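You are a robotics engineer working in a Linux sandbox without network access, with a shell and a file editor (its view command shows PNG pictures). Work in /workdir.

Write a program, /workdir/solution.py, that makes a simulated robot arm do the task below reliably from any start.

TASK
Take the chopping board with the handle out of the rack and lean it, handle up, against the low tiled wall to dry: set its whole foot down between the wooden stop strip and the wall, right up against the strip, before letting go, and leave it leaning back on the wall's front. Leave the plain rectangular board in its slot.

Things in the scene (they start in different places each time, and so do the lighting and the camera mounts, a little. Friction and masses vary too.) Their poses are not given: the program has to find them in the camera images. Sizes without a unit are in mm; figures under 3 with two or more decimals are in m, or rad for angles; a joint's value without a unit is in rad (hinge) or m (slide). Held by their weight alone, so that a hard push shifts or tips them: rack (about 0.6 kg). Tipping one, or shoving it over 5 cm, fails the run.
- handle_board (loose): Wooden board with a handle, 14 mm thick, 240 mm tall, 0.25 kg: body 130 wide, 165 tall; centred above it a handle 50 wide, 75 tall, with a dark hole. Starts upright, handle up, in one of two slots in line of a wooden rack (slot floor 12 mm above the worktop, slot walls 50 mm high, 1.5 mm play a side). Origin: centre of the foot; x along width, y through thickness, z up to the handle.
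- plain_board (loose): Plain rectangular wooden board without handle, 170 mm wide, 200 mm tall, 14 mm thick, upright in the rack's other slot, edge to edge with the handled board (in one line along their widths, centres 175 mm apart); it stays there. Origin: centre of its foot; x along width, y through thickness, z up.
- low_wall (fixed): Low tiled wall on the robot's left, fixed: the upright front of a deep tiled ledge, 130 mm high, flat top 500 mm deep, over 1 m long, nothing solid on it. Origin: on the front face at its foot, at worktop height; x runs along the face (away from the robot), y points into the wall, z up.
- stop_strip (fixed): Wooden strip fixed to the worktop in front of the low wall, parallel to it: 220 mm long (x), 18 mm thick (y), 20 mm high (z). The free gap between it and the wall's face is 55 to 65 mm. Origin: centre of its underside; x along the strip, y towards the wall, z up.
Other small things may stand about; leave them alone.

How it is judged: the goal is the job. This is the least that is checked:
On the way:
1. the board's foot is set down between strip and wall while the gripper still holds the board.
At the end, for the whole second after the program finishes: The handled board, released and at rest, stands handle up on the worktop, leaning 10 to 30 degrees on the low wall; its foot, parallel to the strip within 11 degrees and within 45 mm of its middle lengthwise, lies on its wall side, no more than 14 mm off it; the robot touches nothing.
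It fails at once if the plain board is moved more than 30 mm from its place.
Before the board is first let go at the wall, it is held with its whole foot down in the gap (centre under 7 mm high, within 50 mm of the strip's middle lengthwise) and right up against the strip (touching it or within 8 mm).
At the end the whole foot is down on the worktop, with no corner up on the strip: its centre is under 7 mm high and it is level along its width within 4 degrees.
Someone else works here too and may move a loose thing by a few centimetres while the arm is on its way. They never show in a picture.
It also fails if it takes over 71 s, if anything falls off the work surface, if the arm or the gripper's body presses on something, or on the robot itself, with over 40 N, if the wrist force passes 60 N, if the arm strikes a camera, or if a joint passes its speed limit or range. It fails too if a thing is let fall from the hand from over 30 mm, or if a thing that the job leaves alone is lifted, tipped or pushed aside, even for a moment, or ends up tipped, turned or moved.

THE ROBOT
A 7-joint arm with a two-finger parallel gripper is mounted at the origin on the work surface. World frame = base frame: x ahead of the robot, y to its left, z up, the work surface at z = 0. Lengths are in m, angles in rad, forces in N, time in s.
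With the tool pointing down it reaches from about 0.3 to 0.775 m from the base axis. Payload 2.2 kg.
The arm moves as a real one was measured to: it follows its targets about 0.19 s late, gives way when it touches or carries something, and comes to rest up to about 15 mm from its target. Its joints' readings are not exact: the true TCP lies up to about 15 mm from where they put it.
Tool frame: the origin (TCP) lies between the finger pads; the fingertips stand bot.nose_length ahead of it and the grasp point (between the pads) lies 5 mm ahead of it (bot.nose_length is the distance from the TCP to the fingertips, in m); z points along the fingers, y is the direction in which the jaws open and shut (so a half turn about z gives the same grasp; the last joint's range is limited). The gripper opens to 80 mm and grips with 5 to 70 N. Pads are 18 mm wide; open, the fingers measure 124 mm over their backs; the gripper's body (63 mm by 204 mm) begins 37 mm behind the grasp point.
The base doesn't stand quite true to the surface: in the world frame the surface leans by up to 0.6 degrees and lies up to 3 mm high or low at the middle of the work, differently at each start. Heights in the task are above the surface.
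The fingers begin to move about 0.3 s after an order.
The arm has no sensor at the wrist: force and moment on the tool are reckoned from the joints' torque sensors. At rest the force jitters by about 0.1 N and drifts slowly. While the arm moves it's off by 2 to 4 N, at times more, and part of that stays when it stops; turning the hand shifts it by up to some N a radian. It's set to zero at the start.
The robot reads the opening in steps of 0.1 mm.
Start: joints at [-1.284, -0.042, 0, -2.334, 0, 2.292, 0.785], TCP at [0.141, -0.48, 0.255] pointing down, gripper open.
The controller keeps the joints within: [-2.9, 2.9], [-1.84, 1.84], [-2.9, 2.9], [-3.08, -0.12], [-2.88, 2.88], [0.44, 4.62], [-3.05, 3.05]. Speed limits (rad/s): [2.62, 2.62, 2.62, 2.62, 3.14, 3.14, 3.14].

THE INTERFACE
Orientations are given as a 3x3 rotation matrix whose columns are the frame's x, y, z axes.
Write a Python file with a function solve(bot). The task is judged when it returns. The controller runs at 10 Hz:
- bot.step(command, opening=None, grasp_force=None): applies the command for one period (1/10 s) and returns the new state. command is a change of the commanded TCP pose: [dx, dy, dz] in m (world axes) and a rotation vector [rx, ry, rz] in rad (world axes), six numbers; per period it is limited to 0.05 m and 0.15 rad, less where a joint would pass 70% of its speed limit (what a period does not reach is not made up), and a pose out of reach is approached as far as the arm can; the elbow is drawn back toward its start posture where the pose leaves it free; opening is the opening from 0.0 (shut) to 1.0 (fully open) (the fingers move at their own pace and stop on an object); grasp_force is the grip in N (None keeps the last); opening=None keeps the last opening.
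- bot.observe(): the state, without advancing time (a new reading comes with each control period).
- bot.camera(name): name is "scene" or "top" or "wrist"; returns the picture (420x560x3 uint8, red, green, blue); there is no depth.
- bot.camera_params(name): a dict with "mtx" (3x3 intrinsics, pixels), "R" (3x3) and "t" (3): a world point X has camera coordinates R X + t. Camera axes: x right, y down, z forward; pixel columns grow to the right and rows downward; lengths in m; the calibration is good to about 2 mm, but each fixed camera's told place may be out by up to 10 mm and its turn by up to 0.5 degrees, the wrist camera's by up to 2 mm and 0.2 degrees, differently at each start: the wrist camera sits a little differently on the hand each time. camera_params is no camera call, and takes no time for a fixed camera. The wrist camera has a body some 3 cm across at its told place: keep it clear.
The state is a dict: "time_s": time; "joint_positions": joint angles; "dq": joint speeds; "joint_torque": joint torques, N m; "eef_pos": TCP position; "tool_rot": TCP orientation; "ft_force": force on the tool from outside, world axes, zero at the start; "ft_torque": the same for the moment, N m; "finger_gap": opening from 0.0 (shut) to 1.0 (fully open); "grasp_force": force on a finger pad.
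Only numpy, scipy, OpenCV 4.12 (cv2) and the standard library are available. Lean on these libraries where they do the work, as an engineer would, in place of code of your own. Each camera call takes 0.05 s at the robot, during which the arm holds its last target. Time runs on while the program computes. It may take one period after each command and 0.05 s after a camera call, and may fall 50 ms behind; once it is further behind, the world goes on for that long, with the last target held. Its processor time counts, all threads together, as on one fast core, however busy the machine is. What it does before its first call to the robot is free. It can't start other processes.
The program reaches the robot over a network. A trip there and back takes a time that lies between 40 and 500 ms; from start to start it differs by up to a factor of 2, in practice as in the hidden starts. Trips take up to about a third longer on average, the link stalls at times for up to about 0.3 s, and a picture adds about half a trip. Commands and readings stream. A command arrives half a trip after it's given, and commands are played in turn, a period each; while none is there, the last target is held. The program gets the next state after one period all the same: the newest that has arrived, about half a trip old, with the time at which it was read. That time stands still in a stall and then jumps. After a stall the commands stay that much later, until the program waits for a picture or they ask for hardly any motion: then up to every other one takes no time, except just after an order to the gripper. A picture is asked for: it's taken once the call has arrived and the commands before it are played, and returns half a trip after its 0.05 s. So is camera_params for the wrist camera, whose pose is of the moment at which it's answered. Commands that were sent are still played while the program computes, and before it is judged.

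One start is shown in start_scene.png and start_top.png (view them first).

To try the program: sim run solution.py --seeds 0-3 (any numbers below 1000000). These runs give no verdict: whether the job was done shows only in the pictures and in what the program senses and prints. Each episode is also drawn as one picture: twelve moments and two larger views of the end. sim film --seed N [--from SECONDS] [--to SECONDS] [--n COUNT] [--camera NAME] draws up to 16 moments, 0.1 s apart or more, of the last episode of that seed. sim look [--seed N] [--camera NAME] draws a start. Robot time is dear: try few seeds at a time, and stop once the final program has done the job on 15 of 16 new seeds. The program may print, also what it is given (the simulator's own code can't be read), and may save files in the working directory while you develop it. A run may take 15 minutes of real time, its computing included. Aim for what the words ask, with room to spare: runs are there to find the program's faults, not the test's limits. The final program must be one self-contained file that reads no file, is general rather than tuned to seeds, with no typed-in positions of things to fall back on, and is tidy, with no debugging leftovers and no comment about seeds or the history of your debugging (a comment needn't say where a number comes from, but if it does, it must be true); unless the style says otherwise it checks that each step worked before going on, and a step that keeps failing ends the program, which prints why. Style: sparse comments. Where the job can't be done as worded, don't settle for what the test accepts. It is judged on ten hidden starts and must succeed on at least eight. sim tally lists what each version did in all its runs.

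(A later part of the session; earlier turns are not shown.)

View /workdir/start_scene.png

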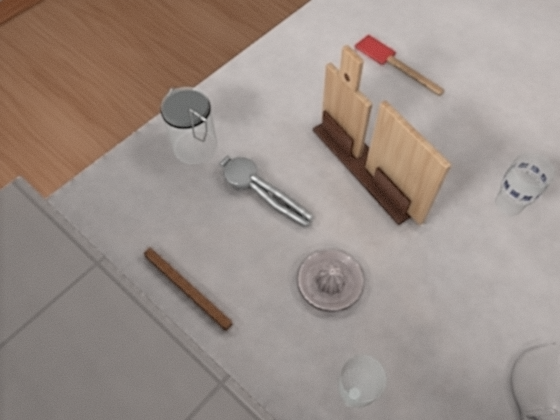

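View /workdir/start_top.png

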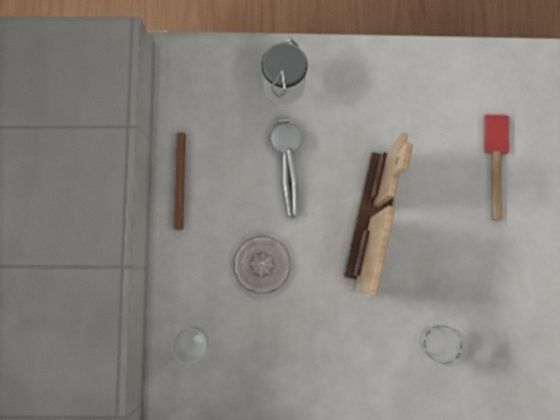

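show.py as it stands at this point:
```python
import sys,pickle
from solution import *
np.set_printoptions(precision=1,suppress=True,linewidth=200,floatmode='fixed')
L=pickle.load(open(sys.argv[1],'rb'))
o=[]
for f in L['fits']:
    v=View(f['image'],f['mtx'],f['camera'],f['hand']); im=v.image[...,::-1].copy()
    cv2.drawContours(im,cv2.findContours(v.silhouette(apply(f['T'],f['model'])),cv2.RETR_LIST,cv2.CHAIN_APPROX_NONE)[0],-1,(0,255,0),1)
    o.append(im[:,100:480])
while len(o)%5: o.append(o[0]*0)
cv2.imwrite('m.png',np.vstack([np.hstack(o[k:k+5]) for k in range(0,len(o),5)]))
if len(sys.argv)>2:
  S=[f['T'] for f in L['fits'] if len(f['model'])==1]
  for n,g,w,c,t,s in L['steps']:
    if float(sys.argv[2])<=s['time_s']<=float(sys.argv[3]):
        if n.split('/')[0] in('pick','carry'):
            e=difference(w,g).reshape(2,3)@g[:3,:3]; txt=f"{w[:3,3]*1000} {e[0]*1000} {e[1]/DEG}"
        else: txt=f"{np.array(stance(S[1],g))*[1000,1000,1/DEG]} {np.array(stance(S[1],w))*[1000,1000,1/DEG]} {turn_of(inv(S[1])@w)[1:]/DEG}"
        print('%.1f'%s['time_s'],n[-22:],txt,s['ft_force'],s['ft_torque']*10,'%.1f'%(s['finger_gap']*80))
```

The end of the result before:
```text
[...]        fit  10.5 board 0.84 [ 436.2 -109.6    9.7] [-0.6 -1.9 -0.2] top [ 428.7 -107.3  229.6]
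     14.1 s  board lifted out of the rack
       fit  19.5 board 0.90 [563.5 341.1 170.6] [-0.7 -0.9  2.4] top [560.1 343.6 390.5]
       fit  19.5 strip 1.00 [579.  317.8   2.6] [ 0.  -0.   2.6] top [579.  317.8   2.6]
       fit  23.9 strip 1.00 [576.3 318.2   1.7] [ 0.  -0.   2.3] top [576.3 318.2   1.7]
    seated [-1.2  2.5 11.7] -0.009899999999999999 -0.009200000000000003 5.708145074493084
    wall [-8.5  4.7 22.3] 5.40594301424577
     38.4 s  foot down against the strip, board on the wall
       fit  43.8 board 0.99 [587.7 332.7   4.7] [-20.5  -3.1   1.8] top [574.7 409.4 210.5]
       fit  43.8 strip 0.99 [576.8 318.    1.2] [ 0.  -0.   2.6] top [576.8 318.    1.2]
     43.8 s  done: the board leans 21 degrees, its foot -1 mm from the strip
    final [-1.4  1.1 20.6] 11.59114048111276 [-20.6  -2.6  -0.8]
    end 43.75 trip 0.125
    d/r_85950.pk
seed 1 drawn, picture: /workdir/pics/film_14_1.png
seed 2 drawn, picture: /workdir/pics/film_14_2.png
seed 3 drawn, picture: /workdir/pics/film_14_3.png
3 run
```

```bash
cd /workdir; python3 show.py d/r_82384.pk 23 56 | awk 'NR%3==0'; cp m.png m1.png;  python3 show.py d/r_98187.pk 26 40 | awk 'NR%2==0'
```

View /workdir/m1.png

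```text
23.2 place/seat/move [ 8.5 35.9  8.7] [ 8.0 50.4  5.1] [ 0.1 -0.1] [ 2.7  5.5 -2.0] [ 3.8 -1.5  5.1] 13.6
23.5 place/seat/move [ 9.0 29.0 10.0] [ 9.3 40.5  7.1] [-0.3 -0.1] [ 1.9  4.2 -2.9] [4.5 0.1 3.9] 13.6
23.8 place/seat/move [ 9.0 17.8 10.0] [13.7 26.1  8.8] [-0.4  0.0] [ 2.4  5.3 -3.1] [ 6.1 -0.1  4.4] 13.6
24.1 place/seat/move [ 9.0 10.0 10.0] [10.0 20.0  9.4] [-0.1 -0.2] [ 2.3  5.4 -2.0] [ 5.7 -1.0  4.9] 13.6
24.4 seat/settle/rest/pause [ 9.0 10.0 10.0] [ 8.5 10.7  9.7] [ 0.2 -0.2] [ 1.0  6.2 -4.2] [6.5 0.9 5.1] 13.6
24.7 place/seat/settle/rest [ 9.0 10.0 10.0] [8.2 9.5 9.8] [ 0.1 -0.2] [ 1.9  5.8 -2.3] [ 6.0 -0.3  4.9] 13.6
25.0 place/seat [ 6.9 10.0 10.3] [7.6 9.6 9.9] [ 0.0 -0.2] [ 2.5  5.2 -2.9] [ 6.1 -0.3  4.7] 13.6
25.3 place/seat [ 4.8 10.0 10.6] [ 6.7  9.7 10.0] [-0.1 -0.2] [ 2.6  6.1 -1.6] [ 6.0 -1.3  5.5] 13.6
25.6 place/seat [ 2.7 10.0 10.9] [ 5.8  9.8 10.2] [-0.1 -0.3] [ 2.3  5.6 -2.7] [ 6.2 -0.3  4.9] 13.6
25.9 place/seat [ 0.6 10.0 11.1] [ 4.7  9.5 10.3] [-0.2 -0.3] [ 1.8  6.6 -3.1] [6.5 0.1 5.7] 13.6
26.2 place/seat [-1.5 10.0 11.4] [ 3.7  9.3 10.4] [-0.2 -0.3] [ 1.7  5.9 -3.9] [6.6 0.9 5.1] 13.6
26.5 place/seat [-3.6 10.0 11.7] [ 2.7  9.2 10.5] [-0.3 -0.3] [ 1.9  4.3 -4.2] [6.4 1.1 3.7] 13.6
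26.8 place/seat [-5.7 10.0 12.0] [ 1.6  9.1 10.7] [-0.4 -0.3] [ 1.5  4.1 -2.2] [6.7 0.1 3.4] 13.6
27.1 place/seat [-7.8 10.0 12.3] [ 1.3  9.0 10.8] [-0.4 -0.3] [ 1.5  4.7 -2.9] [7.9 1.1 3.9] 13.6
27.4 place/seat [-9.9 10.0 12.6] [ 0.9  9.0 10.9] [-0.5 -0.2] [ 1.1  5.3 -3.9] [9.4 2.5 4.0] 13.6
27.7 place/seat [-12.0  10.0  12.9] [ 0.5  9.0 11.0] [-0.5 -0.1] [ 0.9  5.4 -2.9] [10.4  2.4  3.9] 13.6
28.0 place/seat [-14.1  10.0  13.2] [ 0.1  9.0 11.1] [-0.6 -0.1] [ 1.0  6.4 -2.3] [11.5  2.6  4.7] 13.6
28.3 place/seat/rest/pause [-14.8  10.0  13.2] [-0.3  9.0 11.2] [-0.7  0.0] [ 2.0  6.6 -2.9] [13.0  3.4  4.9] 13.6
28.6 place/seat/rest/pause [-14.8  10.0  13.2] [-0.4  9.0 11.3] [-0.7  0.0] [ 1.7  5.9 -2.8] [13.2  3.7  4.1] 13.6
28.9 place/seat [-14.8   8.4  13.2] [-0.5  9.0 11.3] [-0.7  0.0] [ 1.8  6.3 -3.6] [13.7  4.2  4.6] 13.6
29.2 place/seat [-14.8   6.0  13.2] [-0.5  8.9 11.3] [-0.7  0.1] [ 2.3  7.3 -2.9] [13.8  4.0  5.4] 13.6
29.5 place/seat [-14.8   3.6  13.2] [-0.4  8.7 11.4] [-0.7  0.1] [ 1.3  7.5 -0.8] [13.1  3.3  5.2] 13.6
29.8 place/seat [-14.8   1.2  13.2] [-0.3  8.6 11.4] [-0.7  0.0] [ 0.7  6.7 -0.1] [12.5  3.7  4.4] 13.6
30.1 place/seat [-14.8  -1.2  13.2] [-0.2  8.5 11.4] [-0.8  0.0] [-0.4  6.7  1.8] [11.6  3.5  4.0] 13.6
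30.4 place/seat [-14.8  -3.6  13.2] [-0.1  8.4 11.4] [-0.8 -0.0] [0.1 8.4 2.3] [11.6  3.9  5.5] 13.6
30.7 place/seat [-14.8  -6.0  13.2] [-0.0  8.3 11.5] [-0.8 -0.0] [0.3 9.1 3.1] [11.2  4.3  6.0] 13.6
31.0 place/seat [-14.8  -8.4  13.2] [ 0.1  8.2 11.5] [-0.8 -0.0] [0.7 8.4 4.6] [10.5  4.0  5.3] 13.6
31.3 place/seat [-14.8 -10.8  13.2] [ 0.2  8.0 11.5] [-0.8 -0.1] [-0.5  7.4  5.6] [9.6 4.5 4.2] 13.6
31.6 place/seat [-14.8 -13.2  13.2] [ 0.3  7.9 11.6] [-0.8 -0.1] [-1.7  7.1  7.6] [8.8 4.3 3.5] 13.6
31.9 place/seat [-14.8 -15.6  13.2] [ 0.4  7.8 11.6] [-0.8 -0.1] [-2.2  8.0  7.5] [8.6 5.7 4.1] 13.6
32.2 place/seat [-14.8 -18.0  13.2] [ 0.5  7.8 11.6] [-0.8 -0.1] [-2.4  7.9  9.0] [8.1 5.5 4.0] 13.6
32.5 place/seat [-14.8 -20.4  13.2] [ 0.7  7.6 11.6] [-0.9 -0.1] [-3.3  8.0 11.6] [6.5 5.4 3.6] 13.6
32.8 place/move [-14.7 -21.8  13.2] [ 1.0  7.6 11.6] [-0.9 -0.1] [-3.7  7.8 12.3] [5.3 6.5 3.2] 13.6
33.1 place/move [-13.2 -18.8  13.0] [ 1.1  7.5 11.6] [-1.0 -0.1] [-4.2  6.9 13.6] [4.2 6.5 2.3] 13.6
33.4 place/move [-10.1 -12.8  12.4] [ 1.2  7.5 11.6] [-1.0 -0.1] [-4.2  6.6 13.3] [4.0 6.9 2.1] 13.6
33.7 place/move [-6.1 -4.9 11.7] [ 1.3  7.6 11.6] [-1.0 -0.1] [-4.1  6.4 11.5] [3.8 6.9 2.1] 13.6
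34.0 place/move [-2.0  3.3 11.0] [ 1.3  7.8 11.6] [-1.0 -0.2] [-2.5  5.6  7.1] [5.2 6.5 2.2] 13.6
34.3 place/move [ 1.5 10.1 10.4] [ 1.1  8.1 11.6] [-1.1 -0.2] [-1.6  5.1  3.4] [7.2 4.4 2.5] 13.6
34.6 place/move [ 3.6 14.2 10.1] [ 1.3  8.3 11.5] [-1.0 -0.4] [-0.2  5.0  0.8] [7.9 0.9 3.5] 13.6
34.9 place/move [ 4.3 17.3  9.7] [ 1.6  8.5 11.3] [-1.0 -0.6] [ 1.6  5.0 -2.9] [8.4 1.3 4.2] 13.6
35.2 place/move [ 7.0 41.2  6.2] [ 1.9  9.2 11.2] [-1.0 -0.7] [ 1.1  6.5 -1.9] [ 7.8 -0.3  5.2] 13.6
35.5 lace/settle/rest/pause [ 8.0 50.0  5.0] [ 5.9 24.9  8.9] [-1.0 -0.9] [ 2.8  4.5 -4.1] [6.0 0.8 4.0] 13.6
35.8 lace/settle/rest/pause [ 8.0 50.0  5.0] [ 5.3 47.4  6.4] [-1.4 -1.0] [ 1.7  5.6 -2.5] [4.3 0.3 5.3] 13.6
36.1 place/settle/rest [ 8.0 50.0  5.0] [ 3.6 46.7  6.4] [-1.1 -1.0] [ 0.6  4.6 -3.9] [4.6 1.3 3.9] 13.6
36.4 lace/settle/rest/pause [ 8.0 50.0  5.0] [ 3.8 46.3  6.4] [-1.0 -0.9] [ 0.7  4.7 -2.5] [4.5 0.2 3.9] 13.6
36.7 lace/settle/rest/pause [ 8.0 50.0  5.0] [ 6.6 46.2  6.0] [-0.7 -0.6] [ 1.1  4.8 -1.2] [ 4.2 -1.6  3.8] 13.6
37.0 place/settle/rest [ 8.0 50.0  5.0] [ 9.3 49.0  5.0] [-0.2 -0.1] [ 2.0  3.5 -1.4] [ 3.5 -1.4  3.3] 13.6
37.3 place/settle/rest [ 8.0 50.0  5.0] [ 9.6 48.9  5.0] [-0.1  0.0] [ 2.4  4.5 -3.0] [ 4.0 -0.4  4.0] 13.6
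38.0 place/seat/move [ 8.4 43.6  6.7] [ 9.8 48.8  4.9] [-0.1  0.0] [ 2.4  5.1 -3.8] [4.3 0.3 4.5] 13.6
38.3 place/seat/move [ 9.2 31.5 10.0] [12.6 48.0  4.9] [0.0 0.3] [ 4.9  3.4 -2.0] [ 3.4 -1.3  3.7] 13.6
38.6 place/seat/move [ 9.2 23.7 10.0] [16.0 34.7  6.9] [-0.0  1.0] [ 1.2  4.6 -2.5] [ 4.8 -0.4  3.7] 13.6
38.9 place/seat/move [ 9.1 12.5 10.0] [17.2 26.0  7.6] [0.2 1.1] [ 1.4  4.2 -2.7] [ 4.8 -0.3  3.8] 13.6
39.2 seat/settle/rest/pause [ 9.1 11.5 10.0] [14.3 17.3  8.1] [0.9 1.0] [ 1.1  4.8 -1.8] [ 5.1 -1.3  3.9] 13.6
39.5 place/seat/settle/rest [ 9.1 11.5 10.0] [13.1 13.6  8.4] [1.1 1.0] [ 0.9  4.7 -2.2] [ 5.3 -0.9  3.9] 13.6
39.8 seat/settle/rest/pause [ 9.1 11.5 10.0] [12.9 13.6  8.4] [1.1 1.0] [ 0.2  5.4 -2.2] [5.9 0.1 4.3] 13.6
40.1 place/seat/settle/rest [ 9.1 11.5 10.0] [10.3 11.9  9.5] [-0.0  0.3] [ 0.7  3.6 -2.1] [ 5.4 -0.9  3.0] 13.6
40.4 place/seat [ 8.4 11.5 10.1] [10.9 10.8  9.6] [-0.1  0.2] [-0.5  6.4 -1.8] [ 6.1 -0.4  5.1] 13.6
40.7 place/seat [ 6.3 11.5 10.4] [10.8 11.1  9.6] [-0.2  0.2] [ 0.7  5.8 -1.9] [ 5.9 -0.5  4.8] 13.6
41.0 place/seat [ 4.2 11.5 10.7] [ 9.9 11.2  9.7] [-0.2  0.2] [ 2.3  4.8 -2.3] [ 5.8 -0.7  4.3] 13.6
41.3 place/seat [ 2.1 11.5 11.0] [ 8.5 11.1  9.9] [-0.3  0.2] [ 1.8  6.0 -1.4] [ 5.9 -1.1  5.1] 13.6
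41.6 place/seat [ 0.0 11.5 11.3] [ 7.1 10.9 10.1] [-0.4  0.2] [ 0.4  6.6 -1.5] [ 6.2 -0.7  5.4] 13.6
41.9 place/seat [-2.1 11.5 11.6] [ 5.6 10.7 10.3] [-0.5  0.2] [ 0.5  4.1 -1.8] [ 5.8 -0.4  3.5] 13.6
42.2 place/seat [-4.2 11.5 11.9] [ 4.2 10.6 10.5] [-0.6  0.2] [ 1.0  4.8 -1.6] [ 5.8 -0.7  4.2] 13.6
42.5 place/seat [-6.3 11.5 12.1] [ 2.8 10.4 10.7] [-0.7  0.2] [ 0.9  5.8 -2.7] [6.3 0.2 4.9] 13.6
42.8 place/seat [-8.4 11.5 12.4] [ 1.4 10.2 10.9] [-0.8  0.2] [-0.5  3.8 -4.1] [6.3 1.8 3.0] 13.6
43.1 place/seat [-10.5  11.5  12.7] [ 0.8 10.0 11.0] [-0.9  0.3] [-1.0  4.7 -3.7] [7.7 2.1 3.4] 13.6
43.4 place/seat [-12.6  11.5  13.0] [ 0.4  9.9 11.1] [-1.0  0.3] [-0.7  5.9 -3.6] [9.3 2.5 4.4] 13.6
43.7 place/seat [-14.7  11.5  13.3] [ 0.1  9.9 11.2] [-1.0  0.3] [ 1.0  5.8 -4.4] [10.8  3.2  4.4] 13.6
44.0 place/seat/rest/pause [-14.7  11.5  13.3] [-0.3  9.9 11.3] [-1.1  0.4] [ 1.0  5.6 -2.9] [12.0  2.1  3.9] 13.6
44.3 place/seat/rest [-14.7  11.5  13.3] [-0.4  9.8 11.4] [-1.1  0.4] [ 1.2  5.8 -3.1] [12.4  2.3  4.1] 13.6
44.6 place/seat [-14.7   9.1  13.3] [-0.5  9.8 11.4] [-1.1  0.4] [ 1.1  5.7 -3.3] [12.6  2.6  4.0] 13.6
44.9 place/seat [-14.7   6.7  13.3] [-0.7  9.0 11.5] [-1.1  0.4] [ 1.4  4.8 -2.0] [13.3  0.6  3.1] 13.6
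45.2 place/seat [-14.7   4.3  13.3] [-0.6  8.4 11.5] [-1.0  0.4] [ 1.0  5.5 -1.1] [12.9  0.5  3.6] 13.6
45.5 place/seat [-14.7   1.9  13.3] [-0.6  8.3 11.5] [-1.0  0.3] [ 2.0  6.2 -0.4] [12.6  0.9  4.4] 13.6
45.8 place/seat [-14.7  -0.5  13.3] [-0.5  8.2 11.6] [-1.1  0.3] [1.3 5.1 0.4] [11.9  1.3  3.1] 13.6
46.1 place/seat [-14.7  -2.9  13.3] [-0.4  8.1 11.6] [-1.1  0.3] [-0.6  6.0  1.4] [11.5  2.0  3.5] 13.6
46.4 place/seat [-14.7  -5.3  13.3] [-0.3  8.0 11.6] [-1.1  0.3] [-0.8  5.4  3.4] [10.6  1.5  2.9] 13.6
46.7 place/seat [-14.7  -7.7  13.3] [-0.2  7.9 11.6] [-1.1  0.3] [-0.8  5.7  4.3] [10.1  2.0  3.0] 13.6
47.0 place/seat [-14.7 -10.1  13.3] [-0.1  7.8 11.7] [-1.1  0.3] [-0.2  6.0  5.9] [9.5 1.5 3.4] 13.6
47.3 place/seat [-14.7 -12.5  13.3] [-0.0  7.7 11.7] [-1.1  0.3] [-0.4  6.5  6.2] [9.2 2.4 3.6] 13.6
47.6 place/seat [-14.7 -14.9  13.3] [ 0.0  7.6 11.7] [-1.1  0.3] [-0.9  5.7  7.8] [8.3 2.2 2.6] 13.6
47.9 place/seat [-14.7 -17.3  13.3] [ 0.1  7.5 11.8] [-1.2  0.3] [-0.0  6.5  9.4] [7.9 1.7 3.5] 13.6
48.2 place/seat/rest/pause [-14.7 -18.9  13.3] [ 0.1  7.5 11.8] [-1.2  0.3] [ 1.0  6.7 11.1] [7.4 0.9 4.0] 13.6
48.5 place/seat/rest/pause [-14.7 -18.9  13.3] [ 0.3  7.4 11.8] [-1.2  0.3] [ 1.1  7.1 12.1] [6.8 1.1 4.1] 13.6
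48.8 place/lean_back [-14.8 -18.9  13.5] [ 0.2  7.4 11.8] [-1.2  0.3] [ 1.0  7.2 12.0] [6.9 1.3 4.3] 13.6
49.1 place/lean_back [-15.3 -18.9  14.3] [ 0.2  7.4 11.9] [-1.2  0.3] [ 0.6  6.9 12.4] [6.9 1.3 3.9] 13.6
49.4 place/lean_back [-15.9 -18.9  15.0] [ 1.1  7.3 12.2] [-1.6  0.3] [-0.4  5.8 10.4] [3.6 6.9 2.6] 13.6
49.7 place/lean_back [-16.9 -18.9  15.8] [ 1.6  7.2 12.6] [-1.9  0.4] [-1.6  6.2 13.8] [1.0 7.0 2.4] 13.6
50.0 place/lean_back [-18.0 -18.9  16.5] [ 1.5  7.2 13.3] [-1.9  0.4] [-2.3  6.0 13.4] [1.7 7.6 1.8] 13.6
50.3 place/lean_back [-19.0 -18.9  17.3] [ 1.4  7.1 13.9] [-1.9  0.4] [-1.7  8.2 13.9] [2.7 7.2 3.3] 13.6
50.5 place/lean_back [-20.1 -18.9  18.0] [ 1.4  7.1 14.5] [-1.9  0.4] [-0.2  6.8 16.0] [2.4 5.2 2.3] 13.6
50.9 place/lean_back [-21.0 -18.9  18.8] [ 1.3  7.1 15.2] [-1.9  0.3] [-0.4  8.3 13.2] [3.9 7.6 3.0] 13.6
51.2 place/lean_back [-22.0 -18.9  19.5] [ 1.2  7.1 15.9] [-2.0  0.3] [-1.8  8.1 12.2] [4.7 8.6 2.3] 13.6
51.5 place/lean_back [-22.9 -18.9  20.3] [ 1.1  7.1 16.6] [-2.0  0.3] [-1.4  9.8 12.3] [5.4 8.6 3.4] 13.6
51.8 place/lean_back [-23.7 -18.9  21.0] [ 1.0  7.1 17.2] [-2.0  0.3] [-0.3  9.5 13.7] [5.5 7.3 3.1] 13.6
52.1 place/lean_back [-24.6 -18.9  21.8] [ 1.0  7.0 17.9] [-2.0  0.3] [-0.9  7.3 13.6] [5.5 7.4 0.9] 13.6
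52.4 place/lean_back [-25.4 -18.9  22.5] [ 0.9  7.0 18.6] [-2.0  0.3] [-0.2  8.8 13.3] [6.3 7.7 2.1] 13.6
52.7 place/lean_back [-26.1 -18.9  23.3] [ 0.9  7.0 19.3] [-2.0  0.3] [-1.4  9.8 14.2] [6.6 7.2 2.4] 13.6
53.0 place/lean_back [-26.9 -18.9  24.0] [-0.1  7.3 20.0] [-2.0  0.4] [-2.3  9.2 14.8] [6.2 7.8 2.7] 13.6
53.3 place/lean_back [-27.0 -18.9  24.8] [-1.9  7.8 20.5] [-1.8  0.3] [-2.0  7.6 15.0] [7.3 8.5 3.0] 13.6
53.6 place/lean_back [-27.0 -18.9  25.5] [-4.1  8.5 21.1] [-1.6  0.3] [-3.6  6.1 14.9] [7.0 9.6 3.1] 13.6
53.9 place/lean_back [-27.0 -18.9  26.3] [-6.5  9.4 21.9] [-1.5  0.2] [-4.3  2.3 15.8] [5.4 9.7 0.8] 13.6
54.2 place/lean_back [-27.0 -18.9  27.0] [-10.0  10.6  22.9] [-1.4 -0.1] [-3.6  2.5 14.8] [2.7 9.8 1.5] 13.8
54.5 place/lean_back [-27.0 -18.9  26.5] [-12.6  11.6  23.7] [-1.3 -0.2] [-4.2  0.4 15.7] [ 1.3 10.0  0.7] 13.9
54.8 e/lean_back/rest/pause [-27.0 -18.9  26.5] [-15.5  12.6  24.5] [-1.2 -0.2] [-2.5  0.5 14.3] [ 0.8 12.7  0.3] 14.1
55.1 place/move [-26.8 -18.7  26.5] [-15.5  12.6  24.5] [-1.2 -0.2] [-2.6  1.0 14.2] [ 1.0 12.9  0.4] 14.1
55.4 place/move [-24.9 -16.5  25.4] [-15.5  12.6  24.5] [-1.2 -0.2] [-2.5  1.6 14.0] [ 2.1 12.6  0.7] 14.1
55.7 place/move [-20.9 -12.0  23.3] [-15.6  12.7  24.5] [-1.2 -0.2] [-2.3  2.9 13.1] [ 4.7 12.8  1.2] 14.1
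56.0 place/move [-15.5  -5.8  20.4] [-14.1  12.3  24.1] [-1.3 -0.4] [-3.5  3.4 10.3] [ 6.1 13.6  2.3] 14.0
26.2 place/seat [ 5.5 10.0 10.5] [ 6.8  9.1 10.0] [-0.0 -0.2] [ 1.1 -1.2 -1.3] [ 4.3 -0.3  0.9] 13.6
26.4 place/seat [ 4.1 10.0 10.7] [ 6.3  9.2 10.1] [-0.0 -0.2] [-0.7 -1.1 -2.9] [ 5.4 -1.4 -0.3] 13.6
26.6 place/seat [ 2.7 10.0 10.9] [ 5.7  9.2 10.1] [-0.1 -0.2] [-0.7 -2.7 -3.9] [ 6.9 -1.6 -0.1] 13.6
26.8 place/seat [ 1.3 10.0 11.1] [ 5.2  9.3 10.2] [-0.1 -0.2] [-1.4 -3.2 -3.2] [ 6.8 -1.6 -0.4] 13.6
27.0 place/seat [-0.1 10.0 11.2] [ 4.7  9.2 10.2] [-0.2 -0.3] [-1.4 -1.8 -2.3] [ 5.5 -1.7 -0.6] 13.6
27.2 place/seat [-1.5 10.0 11.4] [ 4.1  9.0 10.3] [-0.2 -0.3] [-0.6 -1.4 -3.1] [ 5.8 -1.3 -0.2] 13.6
27.4 place/seat [-2.9 10.0 11.6] [ 3.3  8.8 10.4] [-0.3 -0.3] [-2.0  0.1 -3.2] [ 5.1 -2.1 -1.4] 13.6
27.5 place/seat [-4.3 10.0 11.8] [ 2.6  8.7 10.5] [-0.3 -0.3] [-0.6 -1.4 -2.4] [ 5.3 -1.1 -0.2] 13.6
27.8 place/seat [-5.7 10.0 12.0] [ 1.5  8.6 10.7] [-0.4 -0.2] [ 0.2  0.3 -2.1] [ 4.3 -0.7  0.1] 13.6
28.0 place/seat [-7.1 10.0 12.2] [ 0.6  8.4 10.8] [-0.5 -0.2] [ 0.1  0.9 -2.4] [ 4.4 -0.8 -0.0] 13.6
28.2 place/seat [-8.5 10.0 12.4] [-0.2  8.3 10.9] [-0.5 -0.2] [ 1.4  1.4 -2.7] [ 4.2 -0.1  0.8] 13.6
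28.3 place/seat/rest/pause [-8.5 10.0 12.4] [-1.0  8.1 11.0] [-0.6 -0.2] [ 0.2  0.6 -2.8] [ 4.9 -0.6  0.1] 13.6
28.6 place/seat/rest/pause [-8.5 10.0 12.4] [-1.4  8.0 11.1] [-0.6 -0.1] [ 1.0 -0.1 -2.8] [6.6 0.1 0.9] 13.6
28.7 place/seat/rest [-8.5 10.0 12.4] [-1.4  8.0 11.1] [-0.6 -0.1] [ 1.6 -0.4 -2.3] [6.6 0.4 1.3] 13.6
29.0 place/seat [-8.5  8.4 12.4] [-1.5  8.0 11.1] [-0.7 -0.1] [ 1.6  0.0 -1.9] [6.4 0.6 1.1] 13.6
29.2 place/seat [-8.5  6.8 12.4] [-1.5  8.0 11.2] [-0.7 -0.1] [ 1.6 -0.6 -1.9] [6.9 0.5 1.4] 13.6
29.4 place/seat [-8.5  5.2 12.4] [-1.8  7.4 11.2] [-0.6 -0.1] [-0.2  0.9 -2.0] [ 6.8 -1.3  0.1] 13.6
29.6 place/seat [-8.5  3.6 12.4] [-2.1  6.3 11.3] [-0.6 -0.1] [-0.4  1.0 -1.9] [ 7.5 -1.6  0.1] 13.6
29.8 place/seat [-8.5  2.0 12.4] [-2.3  5.2 11.4] [-0.5 -0.0] [-1.3  0.6 -2.3] [ 8.7 -2.4 -0.3] 13.6
30.0 place/seat [-8.5  0.4 12.4] [-2.5  3.9 11.5] [-0.4  0.0] [-1.3  0.1 -1.6] [ 9.4 -2.5 -0.3] 13.6
30.2 place/seat [-8.5 -1.2 12.4] [-2.7  2.9 11.5] [-0.3  0.0] [ 0.8  1.2 -2.9] [10.4 -1.6  1.0] 13.6
30.4 place/seat [-8.5 -2.8 12.4] [-2.9  1.7 11.6] [-0.3  0.0] [ 0.7  2.0 -1.5] [ 9.7 -1.6  1.0] 13.6
30.5 place/seat [-8.5 -4.4 12.4] [-3.0  0.8 11.7] [-0.2  0.1] [-0.3  1.3 -2.6] [11.1 -2.3  0.7] 13.6
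30.6 place/seat [-8.5 -6.0 12.4] [-2.9  0.2 11.7] [-0.2  0.1] [-0.7  1.0 -1.4] [10.7 -1.9  0.3] 13.6
31.0 place/seat [-8.5 -7.6 12.4] [-2.6  0.1 11.7] [-0.3  0.0] [-0.4  0.6 -0.7] [10.0 -1.0  0.6] 13.6
31.1 place/seat [-8.5 -9.2 12.4] [-2.6  0.1 11.7] [-0.3  0.0] [-0.4  0.6 -0.7] [10.1 -0.8  0.5] 13.6
31.4 place/seat [ -8.5 -10.8  12.4] [-2.3  0.0 11.6] [-0.3 -0.0] [ 0.1  1.1 -0.2] [9.4 0.1 0.7] 13.6
31.6 place/seat [ -8.5 -12.4  12.4] [-2.1 -0.1 11.6] [-0.3 -0.0] [-0.2  1.9 -0.0] [8.4 0.5 0.3] 13.6
31.8 place/seat [ -8.5 -14.0  12.4] [-1.9 -0.1 11.6] [-0.4 -0.0] [-0.3  2.1  1.7] [7.1 1.1 0.1] 13.6
31.9 place/seat/rest/pause [ -8.5 -14.8  12.4] [-1.7 -0.2 11.6] [-0.4 -0.1] [-1.3  2.5  2.6] [ 6.2  1.2 -0.5] 13.6
32.2 place/seat/rest/pause [ -8.5 -14.8  12.4] [-1.5 -0.3 11.6] [-0.4 -0.1] [-1.4  2.5  2.5] [ 6.1  1.6 -0.7] 13.6
32.4 place/seat/rest/pause [ -8.5 -14.8  12.4] [-1.3 -0.4 11.6] [-0.4 -0.1] [-1.2  2.4  3.6] [ 5.1  2.6 -0.4] 13.6
32.6 place/lean_back [ -8.5 -14.8  12.6] [-1.3 -0.4 11.6] [-0.4 -0.1] [-2.8  1.7  3.8] [ 5.4  1.9 -1.5] 13.6
32.8 place/lean_back [ -8.5 -14.8  13.1] [-1.3 -0.4 11.6] [-0.4 -0.1] [-2.7  1.7  3.9] [ 5.4  2.0 -1.5] 13.6
33.0 place/lean_back [ -8.5 -14.8  13.6] [-1.2 -0.5 11.6] [-0.5 -0.1] [-3.0  1.7  4.5] [ 4.6  1.7 -1.6] 13.6
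33.1 place/lean_back [ -8.5 -14.8  14.1] [-0.9 -0.7 11.8] [-0.6 -0.2] [-3.2  0.5  4.6] [ 4.6  1.2 -1.7] 13.6
33.4 place/lean_back [ -8.5 -14.8  14.6] [-0.7 -1.0 12.1] [-0.8 -0.2] [-2.5  0.8  4.5] [ 3.7  2.0 -1.3] 13.6
33.6 place/lean_back [ -8.7 -14.8  15.1] [ 0.2 -1.2 12.3] [-1.1 -0.2] [-3.4  1.5  6.5] [ 0.1  4.4 -2.5] 13.6
33.8 place/lean_back [ -9.1 -14.8  15.6] [ 0.5 -1.3 12.6] [-1.2 -0.2] [-2.4  0.0  7.7] [-0.5  5.7 -1.8] 13.6
34.0 place/lean_back [ -9.5 -14.8  16.1] [ 0.5 -1.3 13.1] [-1.3 -0.2] [-1.6 -1.0  4.5] [ 2.3  5.7 -1.3] 13.6
34.2 place/lean_back [-10.0 -14.8  16.6] [ 0.5 -1.4 13.6] [-1.3 -0.2] [-2.9 -0.1  5.2] [ 1.7  5.0 -2.2] 13.6
34.4 place/lean_back [-10.4 -14.8  17.1] [ 0.4 -1.4 14.0] [-1.3 -0.2] [-2.2  1.3  5.4] [ 1.3  5.4 -1.8] 13.6
34.5 place/lean_back [-10.8 -14.8  17.6] [ 0.4 -1.4 14.3] [-1.3 -0.2] [-1.2  0.1  5.3] [ 2.1  5.9 -1.1] 13.6
34.8 place/lean_back [-11.3 -14.8  18.1] [ 0.4 -1.3 14.9] [-1.3 -0.2] [-3.3  1.1  5.4] [ 2.1  4.5 -2.6] 13.6
35.0 place/lean_back [-11.7 -14.8  18.6] [ 0.3 -1.3 15.4] [-1.3 -0.2] [-2.4  1.0  5.7] [ 2.4  5.2 -2.0] 13.6
35.2 place/lean_back [-12.1 -14.8  19.1] [ 0.3 -1.3 15.9] [-1.3 -0.2] [-3.3  1.6  6.1] [ 2.3  4.4 -2.7] 13.6
35.3 place/lean_back [-12.5 -14.8  19.6] [ 0.1 -1.4 16.2] [-1.3 -0.2] [-0.5  1.1  5.7] [ 2.8  5.4 -1.1] 13.6
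35.6 place/lean_back [-12.8 -14.8  20.1] [ 0.0 -1.4 16.8] [-1.3 -0.2] [-1.4  1.0  4.6] [ 4.1  5.0 -1.6] 13.6
35.8 place/lean_back [-13.1 -14.8  20.6] [ 0.0 -1.4 17.2] [-1.3 -0.3] [-0.6  2.9  5.9] [ 2.3  5.5 -1.3] 13.6
36.0 place/lean_back [-13.4 -14.8  21.1] [-0.2 -1.4 17.7] [-1.3 -0.2] [-1.1  1.1  5.6] [ 3.2  5.1 -1.0] 13.6
36.2 place/lean_back [-13.6 -14.8  21.6] [-1.2 -1.2 18.3] [-1.2 -0.1] [-3.8  2.3  6.9] [ 1.6  4.2 -1.2] 13.6
36.4 place/lean_back [-13.6 -14.8  22.1] [-2.0 -1.0 18.7] [-1.2  0.1] [-4.6  0.6  7.3] [ 2.2  4.5 -0.2] 13.6
36.6 place/lean_back [-13.6 -14.8  22.6] [-3.2 -0.6 19.3] [-1.1  0.2] [-3.8 -1.7  7.2] [3.1 6.2 1.7] 13.6
36.8 place/lean_back [-13.6 -14.8  23.1] [-4.8 -0.1 19.8] [-0.9  0.2] [-2.6 -2.1  7.7] [2.6 8.1 1.8] 13.6
37.0 place/lean_back [-13.6 -14.8  23.6] [-6.2  0.4 20.2] [-0.8  0.1] [-3.2 -3.3  8.6] [2.0 8.6 1.2] 13.7
37.2 place/lean_back [-13.6 -14.8  22.9] [-7.8  0.9 20.7] [-0.6  0.1] [-3.4 -3.2  8.5] [1.0 9.3 0.2] 13.7
37.3 e/lean_back/rest/pause [-13.6 -14.8  22.9] [-9.2  1.4 21.1] [-0.5  0.1] [-4.0 -3.3  9.3] [-0.3  9.7 -0.3] 13.8
37.5 e/lean_back/rest/pause [-13.6 -14.8  22.9] [-10.8   2.0  21.5] [-0.3 -0.0] [-6.2 -4.3  9.8] [ 0.4 11.8 -1.8] 13.8
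37.6 place/lean_back/rest [-13.6 -14.8  22.9] [-10.8   2.0  21.5] [-0.3 -0.0] [-6.2 -4.3 10.0] [ 1.2 12.3 -2.0] 13.8
38.0 release/grip [-13.6 -14.8  22.9] [-10.8   2.0  21.5] [-0.3 -0.0] [-6.2 -4.2 10.1] [ 1.5 12.6 -1.9] 13.8
38.2 release/grip/pause [-13.6 -14.8  22.9] [-10.8   2.0  21.5] [-0.3 -0.0] [-6.4 -4.2  9.7] [ 2.0 12.6 -2.0] 13.8
38.4 release/grip/pause [-13.6 -14.8  22.9] [-10.9   2.0  21.5] [-0.4 -0.0] [-6.3 -4.2  8.9] [ 2.7 12.2 -1.9] 13.8
38.5 release/grip/pause [-13.6 -14.8  22.9] [-13.3  -2.4  21.9] [-0.2 -0.3] [0.2 1.0 0.4] [ 5.1 -0.5 -0.0] 23.1
38.8 release/grip [-13.6 -14.8  22.9] [-12.9  -8.0  22.3] [-0.2 -0.4] [-0.2  1.9  2.1] [ 4.2 -0.6 -0.3] 43.5
39.0 release/grip [-13.6 -14.8  22.9] [-12.7  -8.1  22.3] [-0.2 -0.4] [-0.1  2.3  1.7] [ 4.1 -0.0 -0.2] 64.2
39.2 release/grip [-13.6 -14.8  22.9] [-12.7  -8.1  22.3] [-0.2 -0.4] [-0.2  2.3  1.4] [ 4.3 -0.2 -0.5] 79.1
39.4 release/grip [-13.6 -14.8  22.9] [-12.8  -8.0  22.3] [-0.2 -0.4] [-0.3  1.7  1.5] [ 4.8 -0.2 -0.4] 80.0
39.6 release/move [-12.2 -11.0  22.8] [-12.8  -8.0  22.3] [-0.3 -0.4] [-0.3  1.3  0.9] [ 5.3 -0.4 -0.4] 80.0
39.8 release/move [-8.6 -0.3 22.6] [-12.9  -8.1  22.3] [-0.3 -0.4] [-0.8  1.4  2.6] [ 4.8 -0.5 -0.5] 80.0
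40.0 release/move [-3.2 15.2 22.4] [-12.7  -8.0  22.3] [-0.3 -0.4] [-1.4  1.1  0.1] [ 5.7 -1.0 -0.9] 80.0
```

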